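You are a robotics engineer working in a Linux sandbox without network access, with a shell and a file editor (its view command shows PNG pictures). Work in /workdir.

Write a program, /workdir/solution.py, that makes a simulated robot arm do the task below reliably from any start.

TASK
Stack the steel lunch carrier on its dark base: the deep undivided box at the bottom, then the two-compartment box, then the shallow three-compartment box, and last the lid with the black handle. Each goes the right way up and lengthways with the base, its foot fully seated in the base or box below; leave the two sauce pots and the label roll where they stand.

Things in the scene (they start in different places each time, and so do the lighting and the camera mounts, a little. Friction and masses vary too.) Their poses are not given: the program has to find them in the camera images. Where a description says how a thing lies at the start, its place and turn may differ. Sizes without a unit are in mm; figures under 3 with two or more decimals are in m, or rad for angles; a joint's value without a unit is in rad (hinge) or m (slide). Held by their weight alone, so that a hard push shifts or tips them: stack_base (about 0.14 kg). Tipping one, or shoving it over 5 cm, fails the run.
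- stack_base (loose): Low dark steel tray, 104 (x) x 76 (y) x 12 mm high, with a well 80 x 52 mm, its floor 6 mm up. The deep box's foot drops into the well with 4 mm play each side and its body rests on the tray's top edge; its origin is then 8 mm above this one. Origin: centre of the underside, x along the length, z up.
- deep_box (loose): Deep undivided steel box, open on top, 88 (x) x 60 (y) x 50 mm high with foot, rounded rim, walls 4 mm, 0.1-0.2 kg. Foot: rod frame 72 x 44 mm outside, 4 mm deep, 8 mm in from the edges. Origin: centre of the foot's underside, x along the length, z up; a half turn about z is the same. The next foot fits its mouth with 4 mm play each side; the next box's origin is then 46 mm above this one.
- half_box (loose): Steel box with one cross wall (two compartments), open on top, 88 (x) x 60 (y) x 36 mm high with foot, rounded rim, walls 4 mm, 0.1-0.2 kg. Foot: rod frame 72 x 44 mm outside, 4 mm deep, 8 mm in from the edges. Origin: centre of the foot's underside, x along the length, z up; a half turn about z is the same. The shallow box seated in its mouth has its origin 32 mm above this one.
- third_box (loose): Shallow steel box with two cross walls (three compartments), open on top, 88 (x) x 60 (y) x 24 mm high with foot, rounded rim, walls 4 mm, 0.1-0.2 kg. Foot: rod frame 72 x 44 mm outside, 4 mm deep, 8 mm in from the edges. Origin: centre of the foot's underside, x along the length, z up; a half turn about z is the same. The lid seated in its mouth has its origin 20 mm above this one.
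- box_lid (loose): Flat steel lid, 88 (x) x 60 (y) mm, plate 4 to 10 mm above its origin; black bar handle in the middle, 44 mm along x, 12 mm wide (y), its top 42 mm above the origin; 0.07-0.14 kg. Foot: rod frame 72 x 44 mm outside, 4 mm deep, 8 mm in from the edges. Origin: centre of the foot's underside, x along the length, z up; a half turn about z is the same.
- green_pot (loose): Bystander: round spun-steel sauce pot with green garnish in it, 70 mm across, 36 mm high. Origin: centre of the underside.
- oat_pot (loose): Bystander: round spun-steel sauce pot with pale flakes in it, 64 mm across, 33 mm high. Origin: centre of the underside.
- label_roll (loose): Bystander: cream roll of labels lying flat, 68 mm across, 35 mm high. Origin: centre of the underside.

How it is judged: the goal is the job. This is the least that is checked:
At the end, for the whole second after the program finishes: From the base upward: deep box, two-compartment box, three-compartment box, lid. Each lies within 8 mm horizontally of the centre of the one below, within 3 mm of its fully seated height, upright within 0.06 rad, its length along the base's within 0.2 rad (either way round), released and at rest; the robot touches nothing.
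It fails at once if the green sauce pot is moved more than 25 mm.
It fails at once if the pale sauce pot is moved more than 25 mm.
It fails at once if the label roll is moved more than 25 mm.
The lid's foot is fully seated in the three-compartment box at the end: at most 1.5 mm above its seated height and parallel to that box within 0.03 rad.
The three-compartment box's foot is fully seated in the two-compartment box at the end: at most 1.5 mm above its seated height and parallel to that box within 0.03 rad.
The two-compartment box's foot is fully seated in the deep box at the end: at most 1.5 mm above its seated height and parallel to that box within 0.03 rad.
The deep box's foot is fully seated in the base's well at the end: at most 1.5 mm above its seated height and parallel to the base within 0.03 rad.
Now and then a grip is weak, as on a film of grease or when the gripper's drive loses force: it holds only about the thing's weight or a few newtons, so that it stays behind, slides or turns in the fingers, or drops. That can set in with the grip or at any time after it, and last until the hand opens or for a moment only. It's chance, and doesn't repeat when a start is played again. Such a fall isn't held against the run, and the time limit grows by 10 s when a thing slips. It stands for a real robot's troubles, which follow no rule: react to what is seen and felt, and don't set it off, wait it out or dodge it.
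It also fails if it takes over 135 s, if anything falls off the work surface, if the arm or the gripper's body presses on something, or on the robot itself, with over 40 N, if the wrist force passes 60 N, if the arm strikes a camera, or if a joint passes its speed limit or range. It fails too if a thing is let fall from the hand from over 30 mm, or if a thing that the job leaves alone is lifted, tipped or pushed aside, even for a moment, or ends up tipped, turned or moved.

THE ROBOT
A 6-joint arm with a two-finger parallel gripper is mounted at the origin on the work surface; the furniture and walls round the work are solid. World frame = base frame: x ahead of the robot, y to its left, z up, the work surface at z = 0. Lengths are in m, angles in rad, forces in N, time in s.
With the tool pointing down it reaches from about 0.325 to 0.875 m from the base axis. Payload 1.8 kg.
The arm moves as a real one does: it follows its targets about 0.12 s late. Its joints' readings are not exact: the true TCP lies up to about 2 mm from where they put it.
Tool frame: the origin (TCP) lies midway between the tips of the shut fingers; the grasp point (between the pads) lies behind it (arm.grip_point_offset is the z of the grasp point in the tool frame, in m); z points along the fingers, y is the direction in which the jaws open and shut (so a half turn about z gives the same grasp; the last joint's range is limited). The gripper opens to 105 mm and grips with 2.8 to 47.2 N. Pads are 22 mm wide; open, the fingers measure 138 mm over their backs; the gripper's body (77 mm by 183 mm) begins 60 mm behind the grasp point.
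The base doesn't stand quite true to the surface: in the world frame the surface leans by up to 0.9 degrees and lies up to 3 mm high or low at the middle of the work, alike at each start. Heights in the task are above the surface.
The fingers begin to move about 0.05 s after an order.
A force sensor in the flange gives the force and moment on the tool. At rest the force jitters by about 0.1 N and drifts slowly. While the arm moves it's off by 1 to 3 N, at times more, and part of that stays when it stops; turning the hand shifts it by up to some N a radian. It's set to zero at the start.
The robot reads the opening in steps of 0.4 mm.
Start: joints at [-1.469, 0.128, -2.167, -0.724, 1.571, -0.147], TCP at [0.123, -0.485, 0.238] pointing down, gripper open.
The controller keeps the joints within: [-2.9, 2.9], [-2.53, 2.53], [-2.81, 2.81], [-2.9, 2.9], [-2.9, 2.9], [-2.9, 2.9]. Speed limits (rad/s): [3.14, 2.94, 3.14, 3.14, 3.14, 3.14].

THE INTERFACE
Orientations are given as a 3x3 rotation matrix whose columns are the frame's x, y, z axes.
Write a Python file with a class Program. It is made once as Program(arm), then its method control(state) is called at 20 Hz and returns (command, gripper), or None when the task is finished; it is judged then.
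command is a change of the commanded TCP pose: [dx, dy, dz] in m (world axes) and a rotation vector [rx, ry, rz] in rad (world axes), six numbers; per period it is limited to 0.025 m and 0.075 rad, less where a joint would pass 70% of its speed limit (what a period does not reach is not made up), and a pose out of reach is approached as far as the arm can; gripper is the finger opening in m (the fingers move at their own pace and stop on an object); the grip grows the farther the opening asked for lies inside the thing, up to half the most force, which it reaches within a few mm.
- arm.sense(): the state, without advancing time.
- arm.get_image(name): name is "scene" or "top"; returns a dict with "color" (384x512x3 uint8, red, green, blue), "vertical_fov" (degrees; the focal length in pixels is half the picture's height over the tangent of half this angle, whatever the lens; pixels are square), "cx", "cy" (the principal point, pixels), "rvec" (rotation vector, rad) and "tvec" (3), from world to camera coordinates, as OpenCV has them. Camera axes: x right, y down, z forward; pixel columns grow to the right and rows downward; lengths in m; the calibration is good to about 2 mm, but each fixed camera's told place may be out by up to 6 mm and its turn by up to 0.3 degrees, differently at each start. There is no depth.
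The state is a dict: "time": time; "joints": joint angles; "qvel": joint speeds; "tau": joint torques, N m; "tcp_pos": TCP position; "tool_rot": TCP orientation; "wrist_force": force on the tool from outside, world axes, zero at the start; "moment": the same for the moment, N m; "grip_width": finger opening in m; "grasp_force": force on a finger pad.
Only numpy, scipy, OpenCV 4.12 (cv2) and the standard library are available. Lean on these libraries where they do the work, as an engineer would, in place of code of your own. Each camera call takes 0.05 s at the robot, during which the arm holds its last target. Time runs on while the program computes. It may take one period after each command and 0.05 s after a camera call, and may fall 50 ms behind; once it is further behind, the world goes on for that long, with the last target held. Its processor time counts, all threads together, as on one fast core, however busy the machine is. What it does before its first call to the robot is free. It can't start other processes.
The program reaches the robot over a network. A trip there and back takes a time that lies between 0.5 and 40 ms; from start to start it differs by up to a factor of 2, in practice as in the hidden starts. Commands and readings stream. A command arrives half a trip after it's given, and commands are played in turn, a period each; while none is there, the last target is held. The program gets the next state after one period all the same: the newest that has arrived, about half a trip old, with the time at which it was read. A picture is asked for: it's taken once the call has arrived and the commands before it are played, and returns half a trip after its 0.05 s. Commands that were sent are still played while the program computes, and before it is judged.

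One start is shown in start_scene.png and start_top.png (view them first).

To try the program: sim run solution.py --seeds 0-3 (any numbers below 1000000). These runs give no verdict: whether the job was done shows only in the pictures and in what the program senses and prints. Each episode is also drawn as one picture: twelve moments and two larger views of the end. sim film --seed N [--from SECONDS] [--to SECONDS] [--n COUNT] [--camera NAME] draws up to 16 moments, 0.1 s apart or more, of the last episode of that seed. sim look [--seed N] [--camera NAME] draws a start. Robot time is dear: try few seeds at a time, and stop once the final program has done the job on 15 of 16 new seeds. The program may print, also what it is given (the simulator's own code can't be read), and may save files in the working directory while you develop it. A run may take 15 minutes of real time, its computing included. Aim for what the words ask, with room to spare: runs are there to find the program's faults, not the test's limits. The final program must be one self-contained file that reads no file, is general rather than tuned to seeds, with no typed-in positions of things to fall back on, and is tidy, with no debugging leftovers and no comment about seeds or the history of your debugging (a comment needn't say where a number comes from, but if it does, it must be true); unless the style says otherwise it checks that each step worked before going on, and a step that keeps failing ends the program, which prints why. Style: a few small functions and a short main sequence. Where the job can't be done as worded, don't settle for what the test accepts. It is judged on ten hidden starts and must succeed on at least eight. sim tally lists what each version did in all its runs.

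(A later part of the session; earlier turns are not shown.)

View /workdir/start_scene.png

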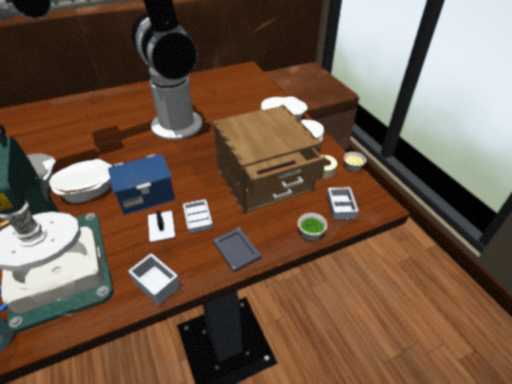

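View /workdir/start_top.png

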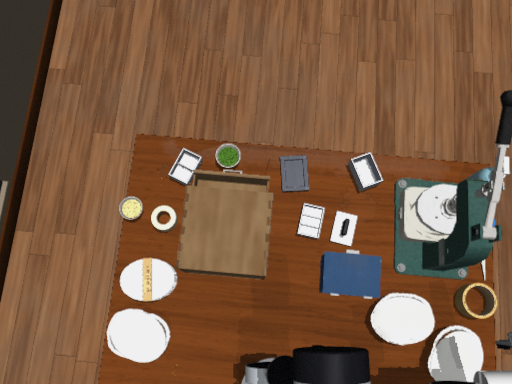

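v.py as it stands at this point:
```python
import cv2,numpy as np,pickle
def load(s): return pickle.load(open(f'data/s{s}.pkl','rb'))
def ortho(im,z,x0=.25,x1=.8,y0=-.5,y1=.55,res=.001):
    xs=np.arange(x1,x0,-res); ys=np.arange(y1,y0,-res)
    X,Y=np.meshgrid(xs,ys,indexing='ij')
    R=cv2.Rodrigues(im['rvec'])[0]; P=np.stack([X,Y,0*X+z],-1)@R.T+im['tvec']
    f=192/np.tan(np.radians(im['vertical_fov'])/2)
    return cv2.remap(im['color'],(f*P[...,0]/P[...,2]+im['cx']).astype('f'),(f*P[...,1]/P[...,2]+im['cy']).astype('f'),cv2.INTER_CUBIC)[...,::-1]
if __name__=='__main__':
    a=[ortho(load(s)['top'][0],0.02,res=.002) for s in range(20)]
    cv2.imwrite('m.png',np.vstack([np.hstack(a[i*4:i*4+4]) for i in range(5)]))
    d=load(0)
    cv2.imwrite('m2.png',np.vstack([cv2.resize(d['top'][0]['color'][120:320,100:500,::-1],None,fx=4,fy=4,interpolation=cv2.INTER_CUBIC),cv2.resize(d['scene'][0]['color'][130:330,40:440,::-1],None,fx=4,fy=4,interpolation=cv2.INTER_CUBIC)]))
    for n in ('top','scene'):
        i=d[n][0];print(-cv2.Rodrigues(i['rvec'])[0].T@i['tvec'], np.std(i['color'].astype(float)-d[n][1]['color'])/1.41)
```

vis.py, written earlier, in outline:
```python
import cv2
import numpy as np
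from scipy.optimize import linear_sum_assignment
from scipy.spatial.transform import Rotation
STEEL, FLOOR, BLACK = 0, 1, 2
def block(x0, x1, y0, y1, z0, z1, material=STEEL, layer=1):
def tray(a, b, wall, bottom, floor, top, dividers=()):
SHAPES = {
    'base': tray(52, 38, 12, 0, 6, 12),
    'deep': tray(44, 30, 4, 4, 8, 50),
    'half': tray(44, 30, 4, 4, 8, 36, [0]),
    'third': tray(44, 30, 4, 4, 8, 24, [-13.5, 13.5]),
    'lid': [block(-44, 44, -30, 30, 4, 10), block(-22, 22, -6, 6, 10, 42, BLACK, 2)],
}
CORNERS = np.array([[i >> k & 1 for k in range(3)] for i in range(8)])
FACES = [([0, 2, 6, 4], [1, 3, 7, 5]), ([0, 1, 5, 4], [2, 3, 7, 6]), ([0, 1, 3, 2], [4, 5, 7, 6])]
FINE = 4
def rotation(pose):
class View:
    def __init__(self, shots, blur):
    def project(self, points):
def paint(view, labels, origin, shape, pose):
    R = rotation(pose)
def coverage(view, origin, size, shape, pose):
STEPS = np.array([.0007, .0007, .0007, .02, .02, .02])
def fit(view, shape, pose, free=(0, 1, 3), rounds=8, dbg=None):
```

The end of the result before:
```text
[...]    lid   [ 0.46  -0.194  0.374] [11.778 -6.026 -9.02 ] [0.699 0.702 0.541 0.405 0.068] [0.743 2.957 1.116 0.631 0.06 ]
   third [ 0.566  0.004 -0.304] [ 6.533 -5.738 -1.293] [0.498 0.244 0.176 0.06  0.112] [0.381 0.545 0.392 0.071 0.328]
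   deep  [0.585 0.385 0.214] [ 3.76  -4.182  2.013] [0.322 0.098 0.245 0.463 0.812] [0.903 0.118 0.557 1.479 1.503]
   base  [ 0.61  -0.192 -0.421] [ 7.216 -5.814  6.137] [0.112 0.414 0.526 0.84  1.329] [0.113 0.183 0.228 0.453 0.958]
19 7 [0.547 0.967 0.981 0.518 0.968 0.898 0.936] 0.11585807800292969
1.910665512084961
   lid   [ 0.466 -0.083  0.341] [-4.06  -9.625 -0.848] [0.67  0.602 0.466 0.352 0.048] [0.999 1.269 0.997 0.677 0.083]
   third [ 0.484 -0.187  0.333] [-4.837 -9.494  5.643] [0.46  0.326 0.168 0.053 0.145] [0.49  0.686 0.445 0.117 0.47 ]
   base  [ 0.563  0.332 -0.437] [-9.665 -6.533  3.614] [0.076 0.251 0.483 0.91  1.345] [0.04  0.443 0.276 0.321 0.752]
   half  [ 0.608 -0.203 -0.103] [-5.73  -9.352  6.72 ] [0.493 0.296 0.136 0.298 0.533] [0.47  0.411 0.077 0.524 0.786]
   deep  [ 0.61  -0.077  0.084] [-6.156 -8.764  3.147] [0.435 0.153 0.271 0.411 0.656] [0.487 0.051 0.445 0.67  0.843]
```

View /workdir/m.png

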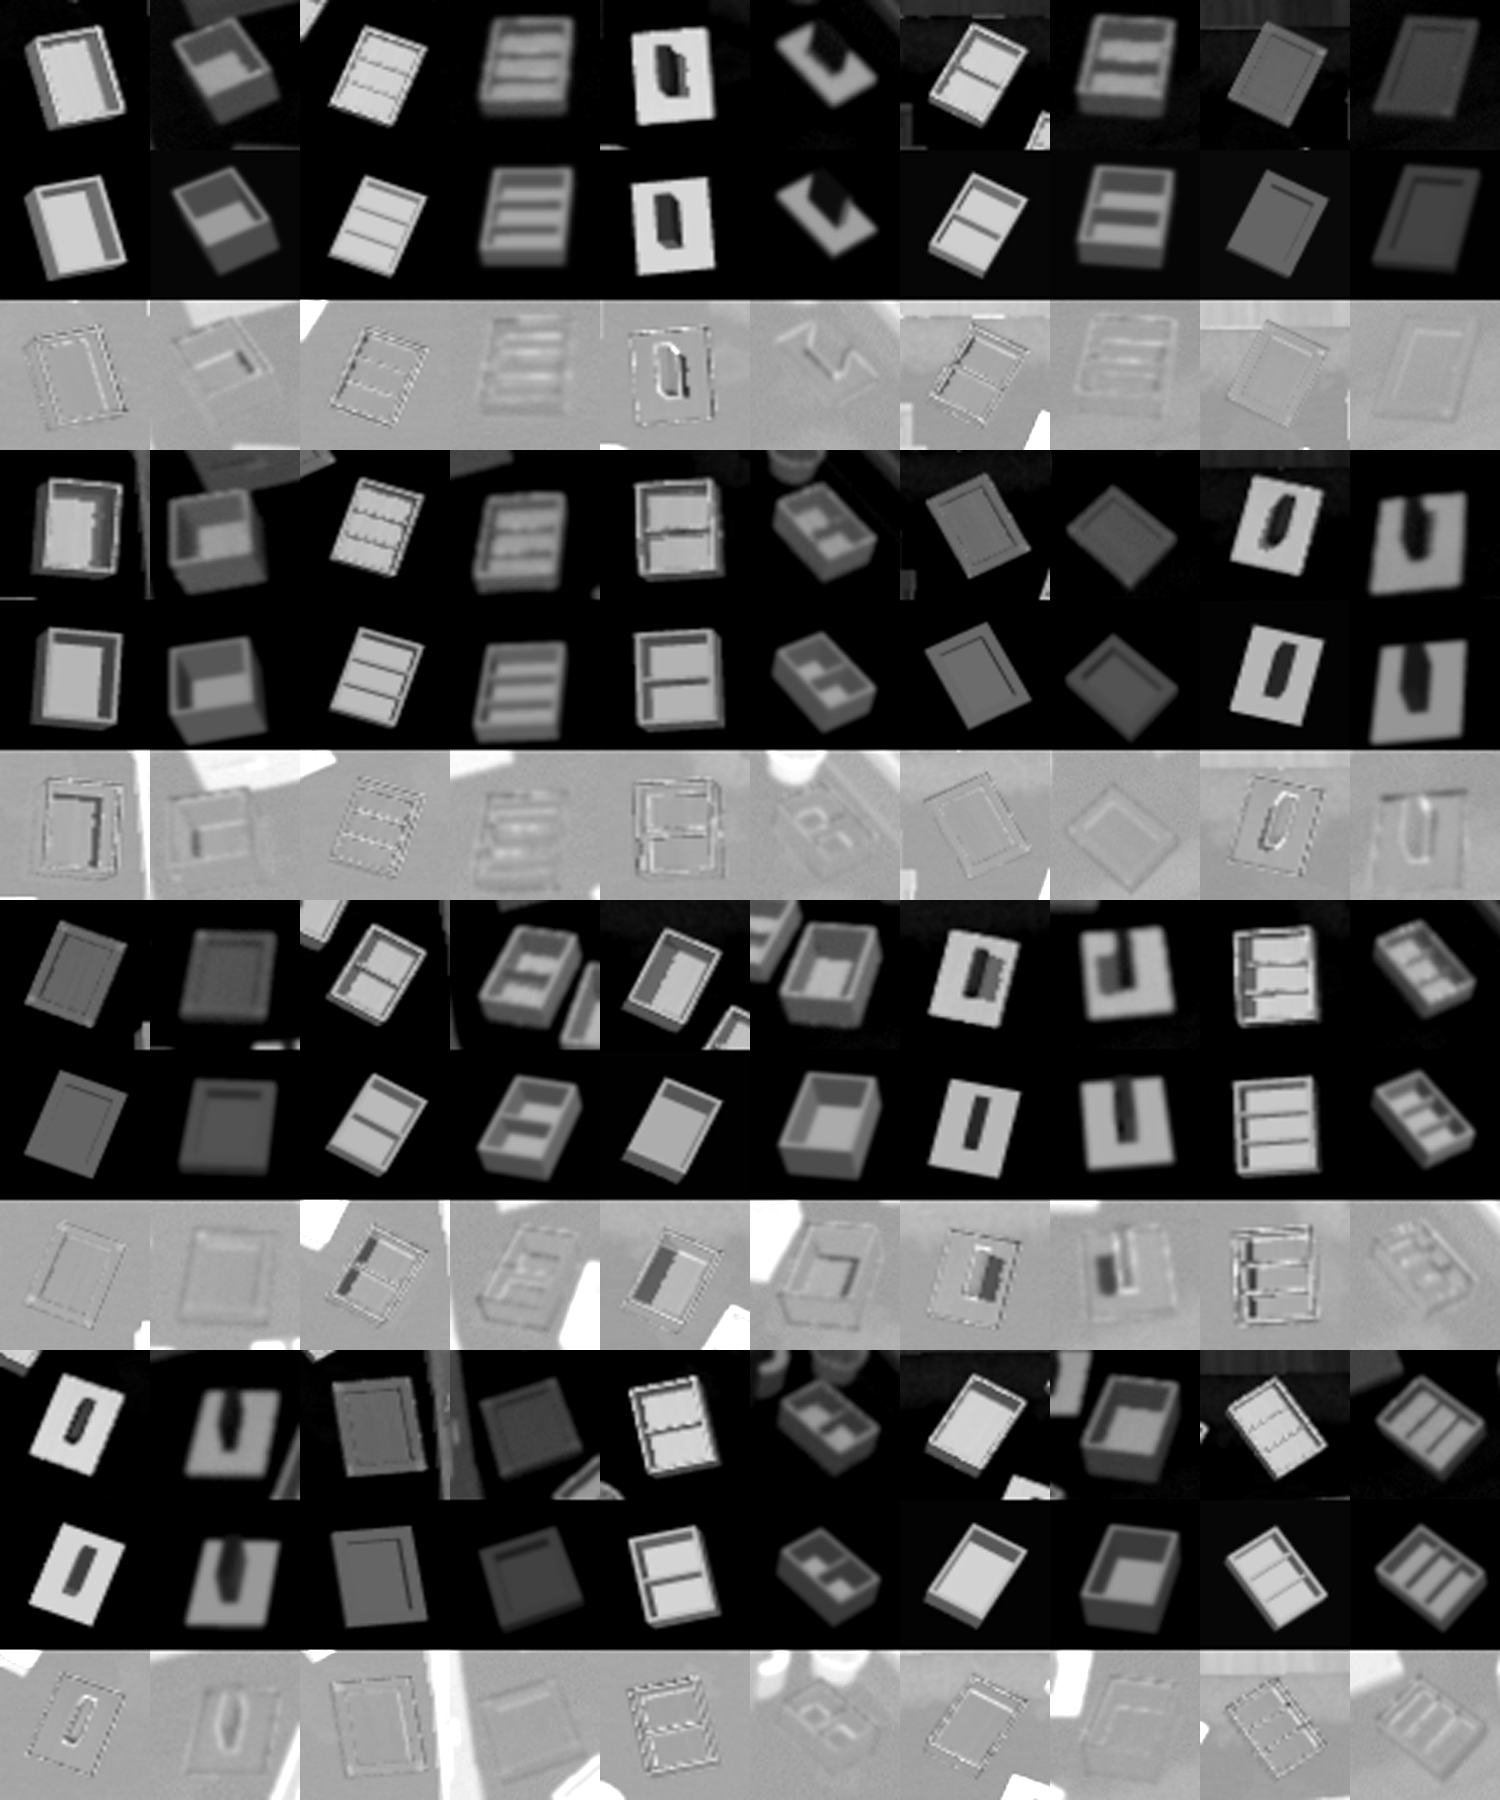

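```bash
cd /workdir; cat > exp_tail.py <<'E'

import pickle
np.set_printoptions(precision=4,suppress=True,linewidth=200)
def tool(yaw): return Rotation.from_euler('ZYX',[yaw,0,np.pi])
class Program:
    def __init__(s,arm):
        s.arm=arm; s.st=arm.sense(); s.g=.105; s.sync(); s.gen=s.main(); s.log=[]; s.shots={}
    def sync(s): s.p=s.st['tcp_pos'].copy(); s.R=Rotation.from_matrix(s.st['tool_rot'])
    def control(s,st):
        s.st=st; s.log.append((st,s.p.copy(),s.g))
        c=next(s.gen,None)
        if c is None: pickle.dump((s.log,s.shots),open('data/exp.pkl','wb')); return None
        return c,s.g
    def wait(s,t):
        for _ in range(round(t*20)): yield np.zeros(6)
    def move(s,p,yaw=None,v=.3):
        d=np.array(p)-s.p; r=np.zeros(3) if yaw is None else (tool(yaw)*s.R.inv()).as_rotvec()
        n=int(20*max(np.linalg.norm(d)/v,np.linalg.norm(r)/.85,np.sqrt(np.linalg.norm(d))*1.8))+1
        for k in np.diff(1-np.cos(np.linspace(0,np.pi,n+1)))/2:
            s.p=s.p+k*d; s.R=Rotation.from_rotvec(k*r)*s.R
            yield np.r_[k*d,k*r]
    def touch(s,zmin,F=3):
        yield from s.wait(.4); f0=s.st['wrist_force'].copy()
        while s.p[2]>zmin and s.st['wrist_force'][2]-f0[2]<F:
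            s.p[2]-=.0004; yield np.array([0,0,-.0004,0,0,0])
        z=s.st['tcp_pos'].copy()
        yield from s.wait(.4); print('touch',z,s.st['tcp_pos'],s.p,s.st['wrist_force']-f0)
    def shot(s,k):
        yield from s.wait(.4)
        s.shots[k]={n:[s.arm.get_image(n) for _ in range(2)] for n in('top','scene')}; s.shots[k]['state']=s.st
        print(k,s.st['time'],s.st['tcp_pos'],s.st['tcp_pos']-s.p,(Rotation.from_matrix(s.st['tool_rot'])*s.R.inv()).as_rotvec(),s.st['wrist_force'],s.st['grip_width'],s.st['grasp_force'])
    def main(s):
        yield from s.move([.123,-.485,.28]); yield from s.move([.25,-.27,.28],0); yield from s.shot('park')
        yield from s.move([.45,-.15,.26],0)
        s.g=0
        for x,y,yaw in [(.63,-.275,0),(.42,-.03,-1.5),(.62,.04,0),(.62,.38,0)]:
            yield from s.move([x,y,.24],yaw); yield from s.move([x,y,.022]); yield from s.touch(-.015); yield from s.shot(f't{x}{y}'); yield from s.move([x,y,.24])
        s.g=.09
        yield from s.move([.577,-.074,.24],-.554); yield from s.move([.577,-.074,.025],v=.15); yield from s.shot('open')
        s.g=.04; yield from s.wait(.8); yield from s.shot('grip')
        yield from s.move([.577,-.074,.10]); yield from s.shot('lift')
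        yield from s.move([.48,-.252,.10],.083); yield from s.shot('h1')
        yield from s.move([.48,-.252,.05]); yield from s.shot('h2')
        yield from s.touch(0); yield from s.shot('down'); s.g=.08; yield from s.wait(.6)
        yield from s.move([.48,-.252,.2])
        s.g=.05
        yield from s.move([.474,-.122,.2],-.401);yield from s.move([.474,-.122,.025],v=.15);s.g=0;yield from s.wait(.8); yield from s.shot('lgrip')
        yield from s.move([.474,-.122,.12]);yield from s.move([.48,-.252,.12],.083);yield from s.move([.48,-.252,.095]); yield from s.shot('lh')
        yield from s.touch(0);s.g=.05; yield from s.wait(.6);yield from s.move([.48,-.252,.26]);yield from s.move([.25,-.27,.28],0); yield from s.shot('end')
E
cat vis.py exp_tail.py > exp.py; sim run exp.py --seeds 3; ls pics
```

```text
seed 3: stopped at 43.01 s: the force at the wrist passed 60 N (43.01 s)
  peaks (forces smoothed over 0.04 s; joint_speed as a share of its limit): {'wrist_N': 60.23, 'joint_speed': 0.67}
  printed:
    park 2.3917 [ 0.2499 -0.2712  0.2812] [-0.0001 -0.0012  0.0012] [-0.001 -0.002 -0.001] [-1.7628 -0.2742  0.1514] 0.105183 0.0
    touch [ 0.6301 -0.2757  0.0022] [ 0.6301 -0.2757  0.0021] [ 0.63  -0.275  0.   ] [-17.0552   8.2397  18.7723]
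    t0.63-0.275 9.1917 [ 0.6301 -0.2757  0.0021] [ 0.0001 -0.0007  0.0021] [-0.0014 -0.0028  0.001 ] [-18.0534   7.9156  18.3577] 0.000377 9.355300489041838
    touch [ 0.4201 -0.0306  0.0004] [ 0.4202 -0.0306  0.0002] [ 0.42   -0.03   -0.0016] [-18.605    3.2523  25.6525]
    t0.42-0.03 17.1417 [ 0.4202 -0.0306  0.0002] [ 0.0002 -0.0006  0.0018] [-0.0029 -0.0021  0.    ] [-18.8861   3.1342  24.4775] 0.000377 12.413272972189624
    touch [0.6201 0.0396 0.0043] [0.6202 0.0396 0.0041] [0.62   0.04   0.0024] [-18.1878  -0.1126  19.3316]
    t0.620.04 24.5917 [0.6202 0.0396 0.0041] [ 0.0002 -0.0004  0.0017] [ 0.     -0.0033  0.0006] [-19.4638  -0.3174  18.8884] 0.000377 9.449276268576341
    touch [0.6199 0.3794 0.007 ] [0.6199 0.3794 0.007 ] [0.62   0.38   0.0052] [-15.0143  -8.4578  15.8352]
    t0.620.38 31.0417 [0.6199 0.3794 0.007 ] [-0.0001 -0.0006  0.0018] [-0.0007 -0.0026 -0.0001] [-15.9126  -8.3911  15.386 ] 0.000377 7.796427571347522
    open 35.5917 [ 0.5755 -0.0741  0.0258] [-0.0015 -0.0001  0.0008] [-0.0009  0.0003 -0.0001] [-0.7386  0.2974 -0.093 ] 0.090103 0.0
    grip 37.0417 [ 0.5769 -0.0745  0.0256] [-0.0001 -0.0005  0.0006] [-0.0011 -0.0014  0.0004] [-0.6823  0.3233 -0.3873] 0.059943 23.50054532289505
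    lift 38.1917 [ 0.5768 -0.0745  0.0991] [-0.0002 -0.0005 -0.0009] [-0.0008 -0.      0.0004] [-0.6209 -0.1566 -1.485 ] 0.059943 23.497315049171448
    h1 39.6917 [ 0.4805 -0.2533  0.1011] [ 0.0005 -0.0013  0.0011] [-0.0006 -0.0014 -0.0007] [-1.338  -0.014  -1.0264] 0.059943 23.49695384502411
    h2 40.7917 [ 0.4816 -0.2537  0.0549] [ 0.0016 -0.0017  0.0049] [-0.006  -0.011  -0.0011] [-15.6182  18.9691  22.1983] 0.059943 43.80524175550818
    touch [ 0.4819 -0.2539  0.0546] [ 0.4821 -0.2541  0.0545] [ 0.48   -0.252   0.0468] [-13.5001  12.2188  12.8685]
    down 42.6417 [ 0.4821 -0.2541  0.0545] [ 0.0021 -0.0021  0.0077] [-0.0097 -0.0159 -0.0016] [-29.1192  31.3834  35.1621] 0.059943 48.22684686614252
seed 3 drawn, picture: /workdir/pics/film_25_3.png
1 run
film_25_3.png
look_1.png
look_2.png
look_3.png
look_4.png
look_5.png
look_6.png
```

View /workdir/pics/film_25_3.png

```bash
cd /workdir; sim film --seed 3 --from 36 --to 43 --n 4; sim film --seed 3 --from 36 --to 43 --n 4 --camera scene;  sim film --seed 3 --from 36 --to 43 --n 4 --camera foo
```

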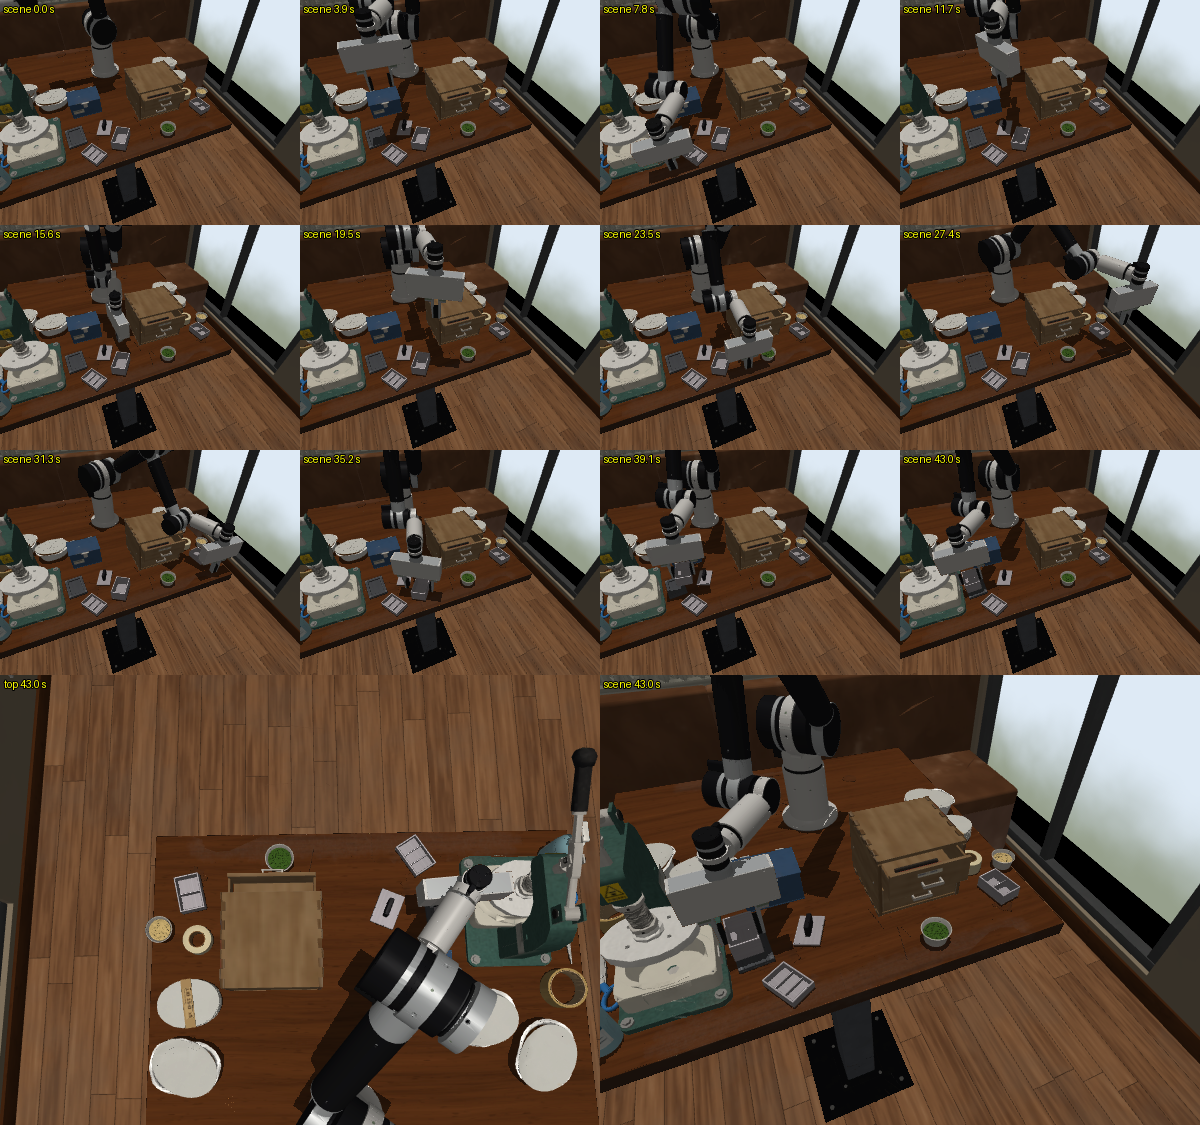

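```text
picture: /workdir/pics/part_0_3.png
picture: /workdir/pics/part_1_3.png
refused: cameras: scene, top
```

```bash
cd /workdir; python3 - <<'E'
s=open('exp_tail.py').read()
s=s[:s.index('    def main(s):')]+'''    def main(s):
        yield from s.move([.123,-.485,.28]); yield from s.move([.25,-.27,.28],0); yield from s.shot('park')
        yield from s.move([.55,-.12,.24],0); yield from s.shot('a')
        yield from s.move([.55,-.12,.10],0); yield from s.shot('b')
        yield from s.move([.58,-.12,.10],1.2); yield from s.shot('c')
        yield from s.move([.70,-.10,.10],0); yield from s.shot('d')
        yield from s.move([.63,-.11,.12],0)
        s.g=0
        for x,y,yaw in [(.635,-.11,0),(.41,-.02,-1.5),(.64,.32,0)]:
            yield from s.move([x,y,.22],yaw); yield from s.move([x,y,.014]); yield from s.touch(-.015); yield from s.shot(f't{x}'); yield from s.move([x,y,.22])
        s.g=.05
        yield from s.move([.552,.395,.22],.106);yield from s.move([.552,.395,.032],v=.2);yield from s.shot('lopen');s.g=0;yield from s.wait(.8); yield from s.shot('lgrip')
        yield from s.move([.552,.395,.1]); yield from s.shot('lid');yield from s.move([.552,.395,.033])
'''
s=s.replace('.0004','.00025')
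open('exp_tail.py','w').write(s)
E
cat vis.py exp_tail.py > exp.py; sim run exp.py --seeds 0
python3 - <<'E'
import pickle,cv2,numpy as np
log,sh=pickle.load(open('data/exp.pkl','rb'))
def f(k): return np.vstack([sh[k]['scene'][0]['color'],sh[k]['top'][0]['color']])[...,::-1]
ks=['park','a','b','c','d','t0.41','t0.64','lid']
cv2.imwrite('m.png',np.vstack([np.hstack([f(k) for k in ks[:4]]),np.hstack([f(k) for k in ks[4:]])]))
from v import *
D=[load(s) for s in range(20)]
rows=[]
for z in (.1,.15,.175):
  r=[]
  for n in ('top','scene'):
    a=np.mean([ortho(d[n][0],z,x0=.2,x1=.7,y0=-.55,y1=.45,res=.001) for d in D],0).astype('u1').copy()
    for i in range(0,1000,50): a[::4,i]=(0,255,255); cv2.putText(a,'%d'%(450-i),(i+2,10),0,.35,(255,255,255))
    for i in range(0,500,50): a[i,::4]=(0,255,255); cv2.putText(a,'%d'%(700-i),(2,i+10),0,.35,(255,255,255))
    r.append(a)
  rows.append(np.hstack(r))
cv2.imwrite('m2.png',np.vstack(rows))
E
```

View /workdir/m.png

View /workdir/m2.png

```text
seed 0: ran (38.31 s)
  peaks (forces smoothed over 0.04 s; joint_speed as a share of its limit): {'wrist_N': 23.22, 'joint_speed': 0.67}
  printed:
    park 2.3917 [ 0.2499 -0.2712  0.2812] [-0.0001 -0.0012  0.0012] [-0.0011 -0.0018 -0.001 ] [-6.0202 -3.1763 -0.433 ] 0.105183 0.0
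    a 4.2333 [ 0.5486 -0.1197  0.2417] [-0.0014  0.0003  0.0017] [ 0.0012 -0.0015  0.0007] [-5.6246 -2.8127 -0.1306] 0.105183 0.0
    b 5.625 [ 0.5509 -0.1207  0.1001] [ 0.0009 -0.0007  0.0001] [ 0.0002 -0.002   0.0002] [-5.6333 -2.5718  0.1067] 0.105183 0.0
    c 7.7667 [ 0.5796 -0.121   0.1015] [-0.0004 -0.001   0.0015] [ 0.0001 -0.0021 -0.001 ] [-4.5617 -8.0667  0.0052] 0.105183 0.0
    d 9.9083 [ 0.7    -0.1001  0.1005] [-0.     -0.0001  0.0005] [ 0.0015 -0.0019  0.0006] [-5.947  -3.1122 -0.0157] 0.105183 0.0
    touch [ 0.6351 -0.1106  0.0034] [ 0.6351 -0.1106  0.0033] [ 0.635  -0.11    0.0018] [-11.2643   2.1457  11.9789]
    t0.635 15.7917 [ 0.6351 -0.1106  0.0033] [ 0.0001 -0.0006  0.0016] [-0.0006 -0.0029  0.0008] [-16.5412  -0.3405  11.8532] 0.000377 5.91550280742922
    touch [ 0.4101 -0.0206  0.0002] [ 0.4102 -0.0206  0.0001] [ 0.41   -0.02   -0.0015] [-13.5148   2.1027  18.9636]
    t0.41 23.875 [ 0.4102 -0.0206  0.0001] [ 0.0002 -0.0006  0.0016] [-0.0027 -0.0017  0.0003] [-13.0056   1.9732  19.4439] 0.000377 9.383323409383593
    touch [0.6391 0.32   0.0068] [0.6391 0.32   0.0068] [0.64   0.32   0.0065] [-9.835  -4.1623 10.9448]
    t0.64 30.3667 [0.6391 0.32   0.0068] [-0.0009 -0.      0.0003] [-0.0003 -0.0013  0.0016] [-15.6613  -7.1815  11.1279] 0.000377 5.47320106602001
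    lopen 33.5083 [0.5522 0.3939 0.0335] [ 0.0002 -0.0011  0.0015] [ 0.0009 -0.0029 -0.0007] [-5.6987 -2.9398  0.3361] 0.050141 0.0
    lgrip 35.0 [0.5517 0.3949 0.0321] [-0.0003 -0.0001  0.0001] [-0.     -0.0022  0.0003] [-5.6374 -3.3286 -1.1416] 0.011687 23.582688868045807
    lid 36.1917 [0.5516 0.3948 0.0987] [-0.0004 -0.0002 -0.0013] [-0.0007 -0.0011  0.0003] [-5.4646 -2.9673 -1.0483] 0.011687 23.582398295402527
seed 0 drawn, picture: /workdir/pics/film_26_0.png
1 run
```

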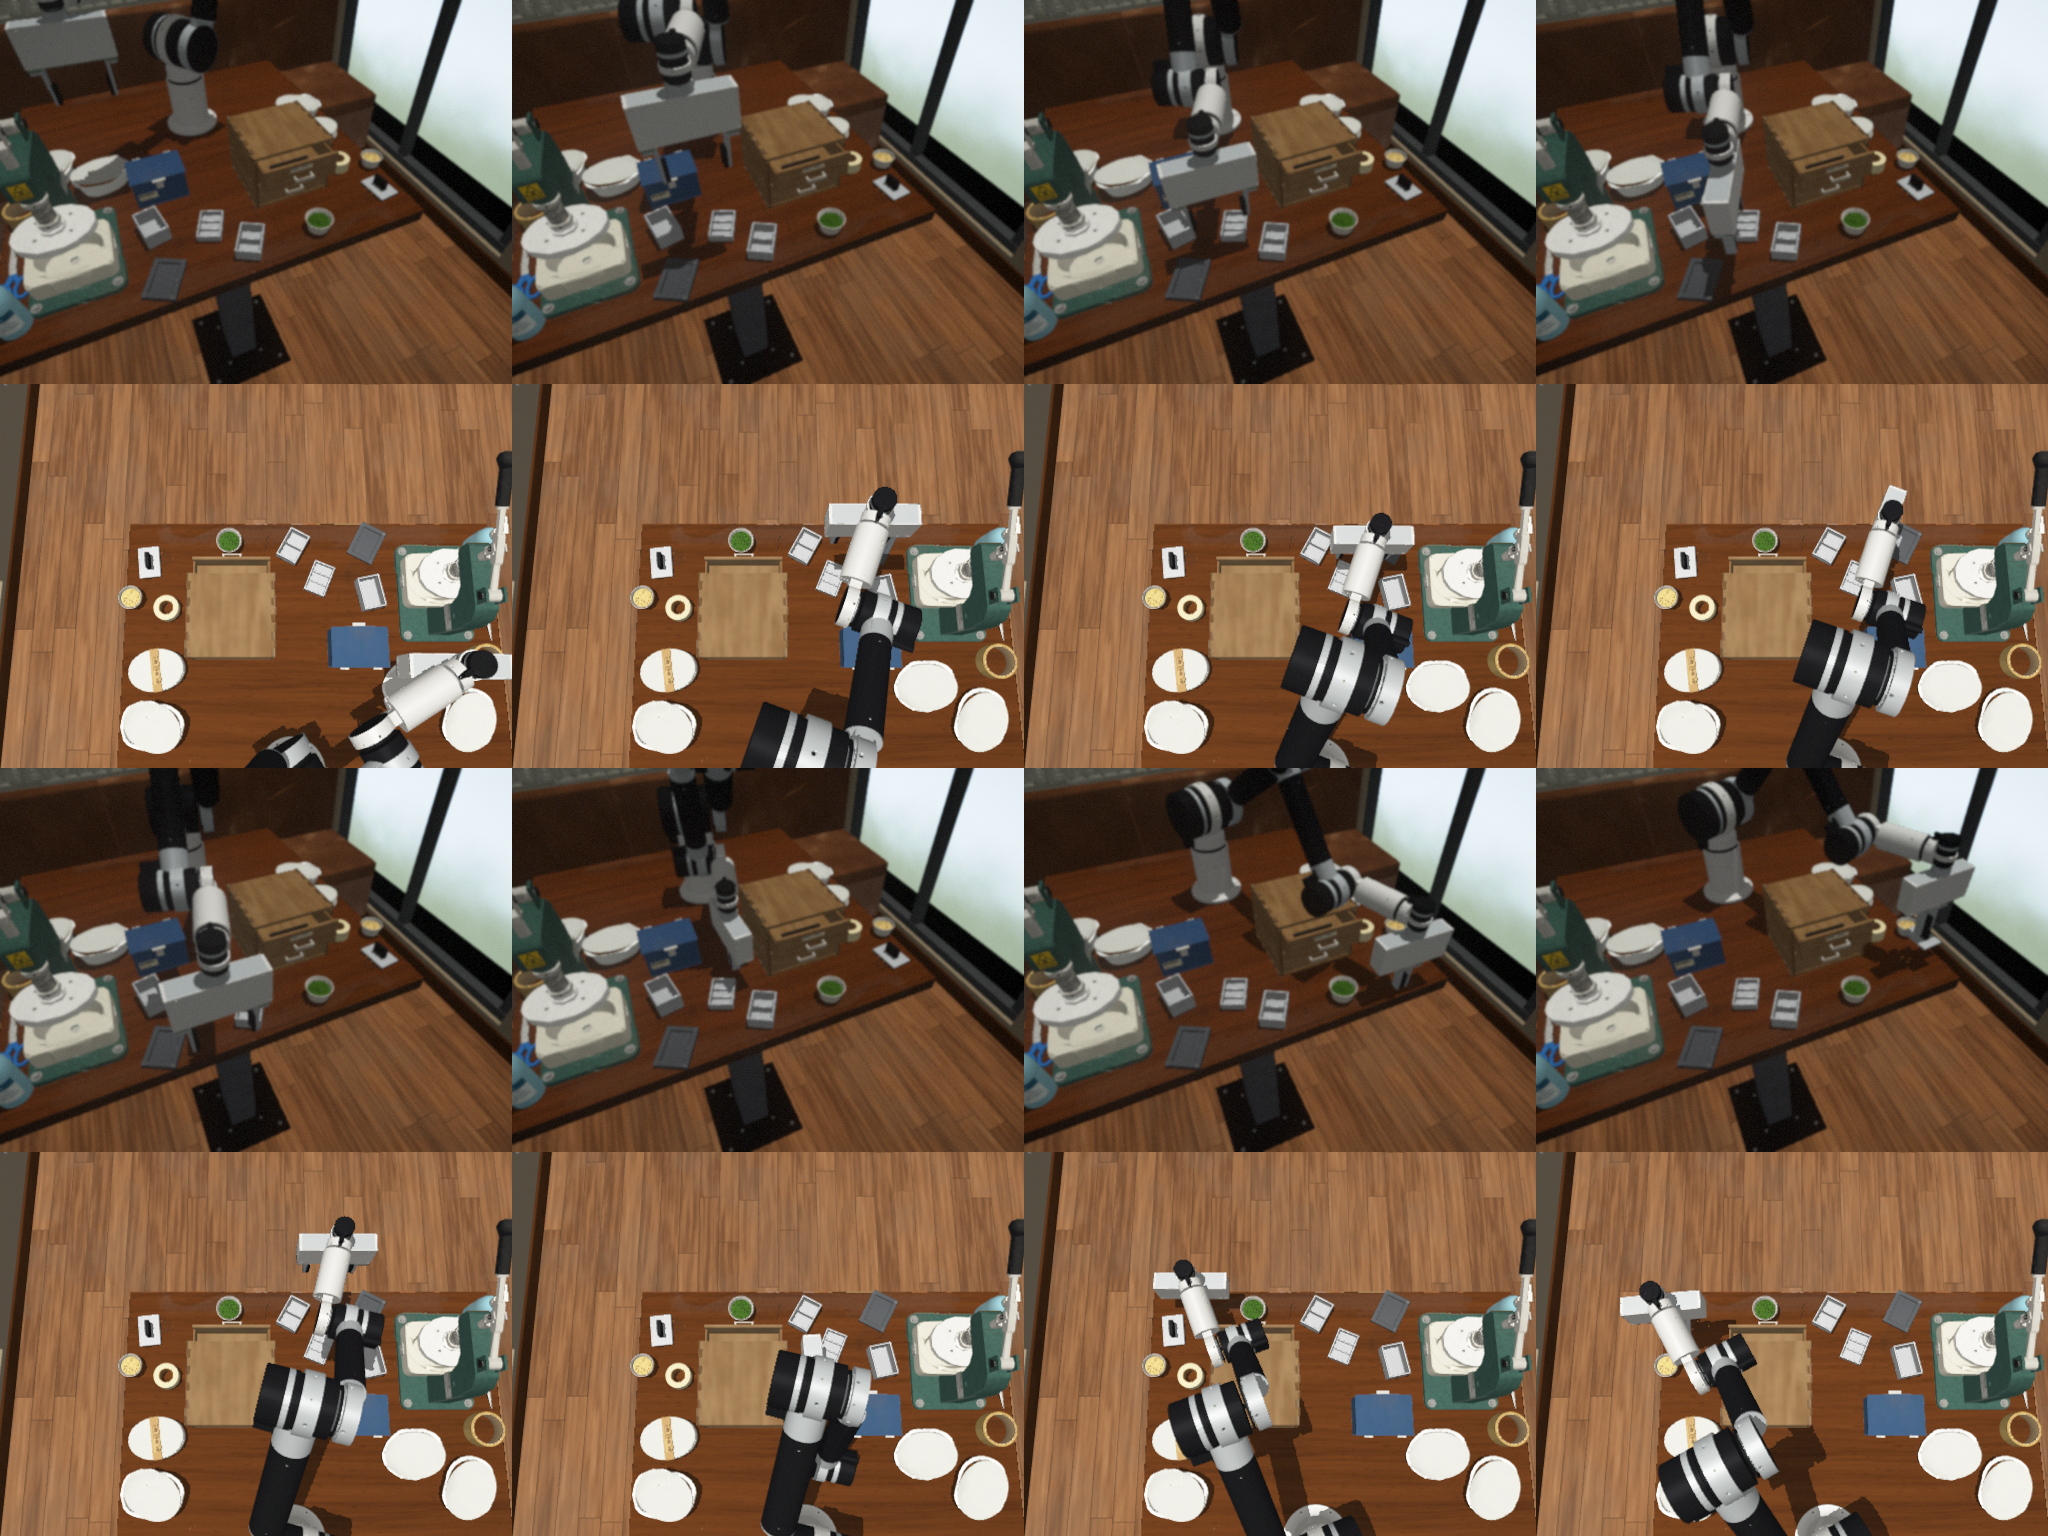

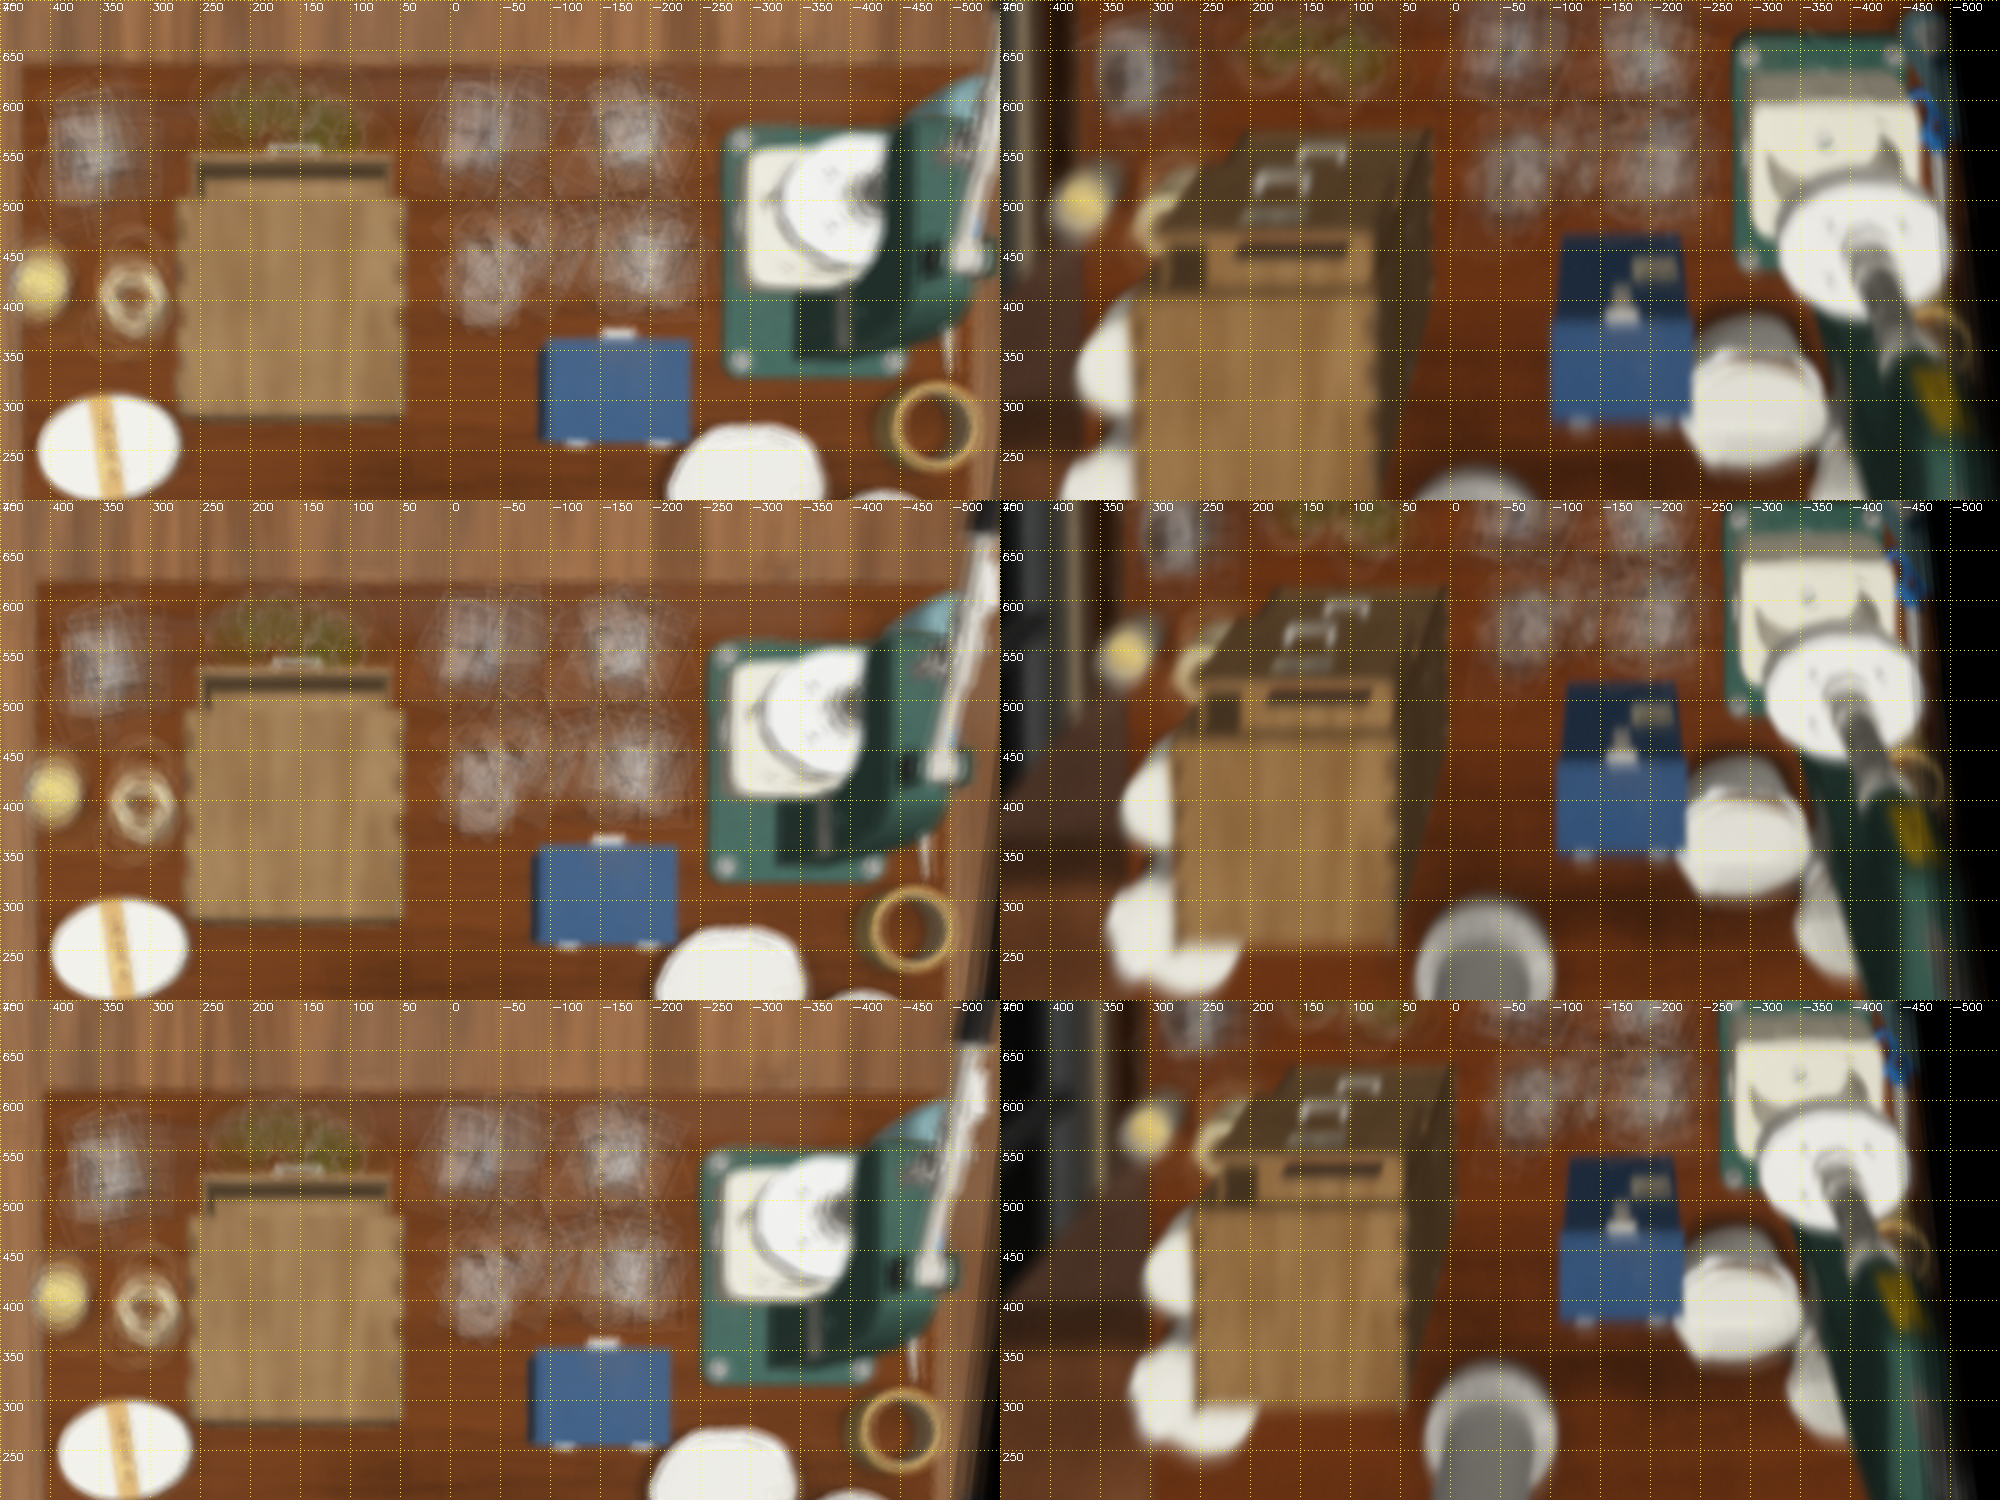

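```bash
cd /workdir; cat > t2.py <<'E'
from vis import *
import vis
from v import load
import pickle
from scipy.optimize import least_squares, minimize
np.set_printoptions(precision=4,suppress=True,linewidth=200)
T=np.array([[.6301,-.2757,2.2],[.4201,-.0306,.4],[.6201,.0396,4.3],[.62,.3794,7.],[.635,-.1106,3.4],[.41,-.0206,.2],[.639,.32,6.8]])
A=np.c_[T[:,:2],np.ones(7)];c=np.linalg.lstsq(A,T[:,2],rcond=None)[0];print(c,A@c-T[:,2])
F=pickle.load(open('fits.pkl','rb'))
D=[load(s) for s in range(20)]
V=[(View(d['top'],.45),View(d['scene'],.9)) for d in D]
# handle side view
ims=[]
for plane in range(2):
  for s in range(20):
    a,b=F[s,4]
    v=V[s][1]
    uv=v.project(b[:3]+[0,0,.02]); ims.append(cv2.resize(cv2.getRectSubPix(v.rgb,(44,44),tuple(uv)),None,fx=4.5,fy=4.5,interpolation=cv2.INTER_CUBIC)) if plane==0 else ims.append(cv2.resize(cv2.getRectSubPix(V[s][0].rgb,(44,44),tuple(V[s][0].project(a[:3]+[0,0,.02]))),None,fx=4.5,fy=4.5,interpolation=cv2.INTER_CUBIC))
log,sh=pickle.load(open('data/exp.pkl','rb'))
g=[]
for k,n in [('d','top'),('d','scene'),('t0.64','top'),('a','scene'),('lid','scene')]:
    v=View(sh[k][n],.5);g.append(cv2.resize(cv2.getRectSubPix(v.rgb,(132,132),tuple(v.project(sh[k]['state']['tcp_pos']+[0,0,.09]))),None,fx=3,fy=3,interpolation=cv2.INTER_CUBIC))
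im=np.vstack([np.hstack(ims[i*10:i*10+10]) for i in range(4)]+[np.hstack(g)])
cv2.imwrite('m.png',(255*(np.clip(im,0,255)/255)**.6).astype('u1')[...,::-1])
E
python3 t2.py
```

View /workdir/m.png

```text
[17.3395  7.6229 -6.7015] [-0.0776 -0.0505  0.0526 -0.0589  0.066   0.0506  0.0177]
```

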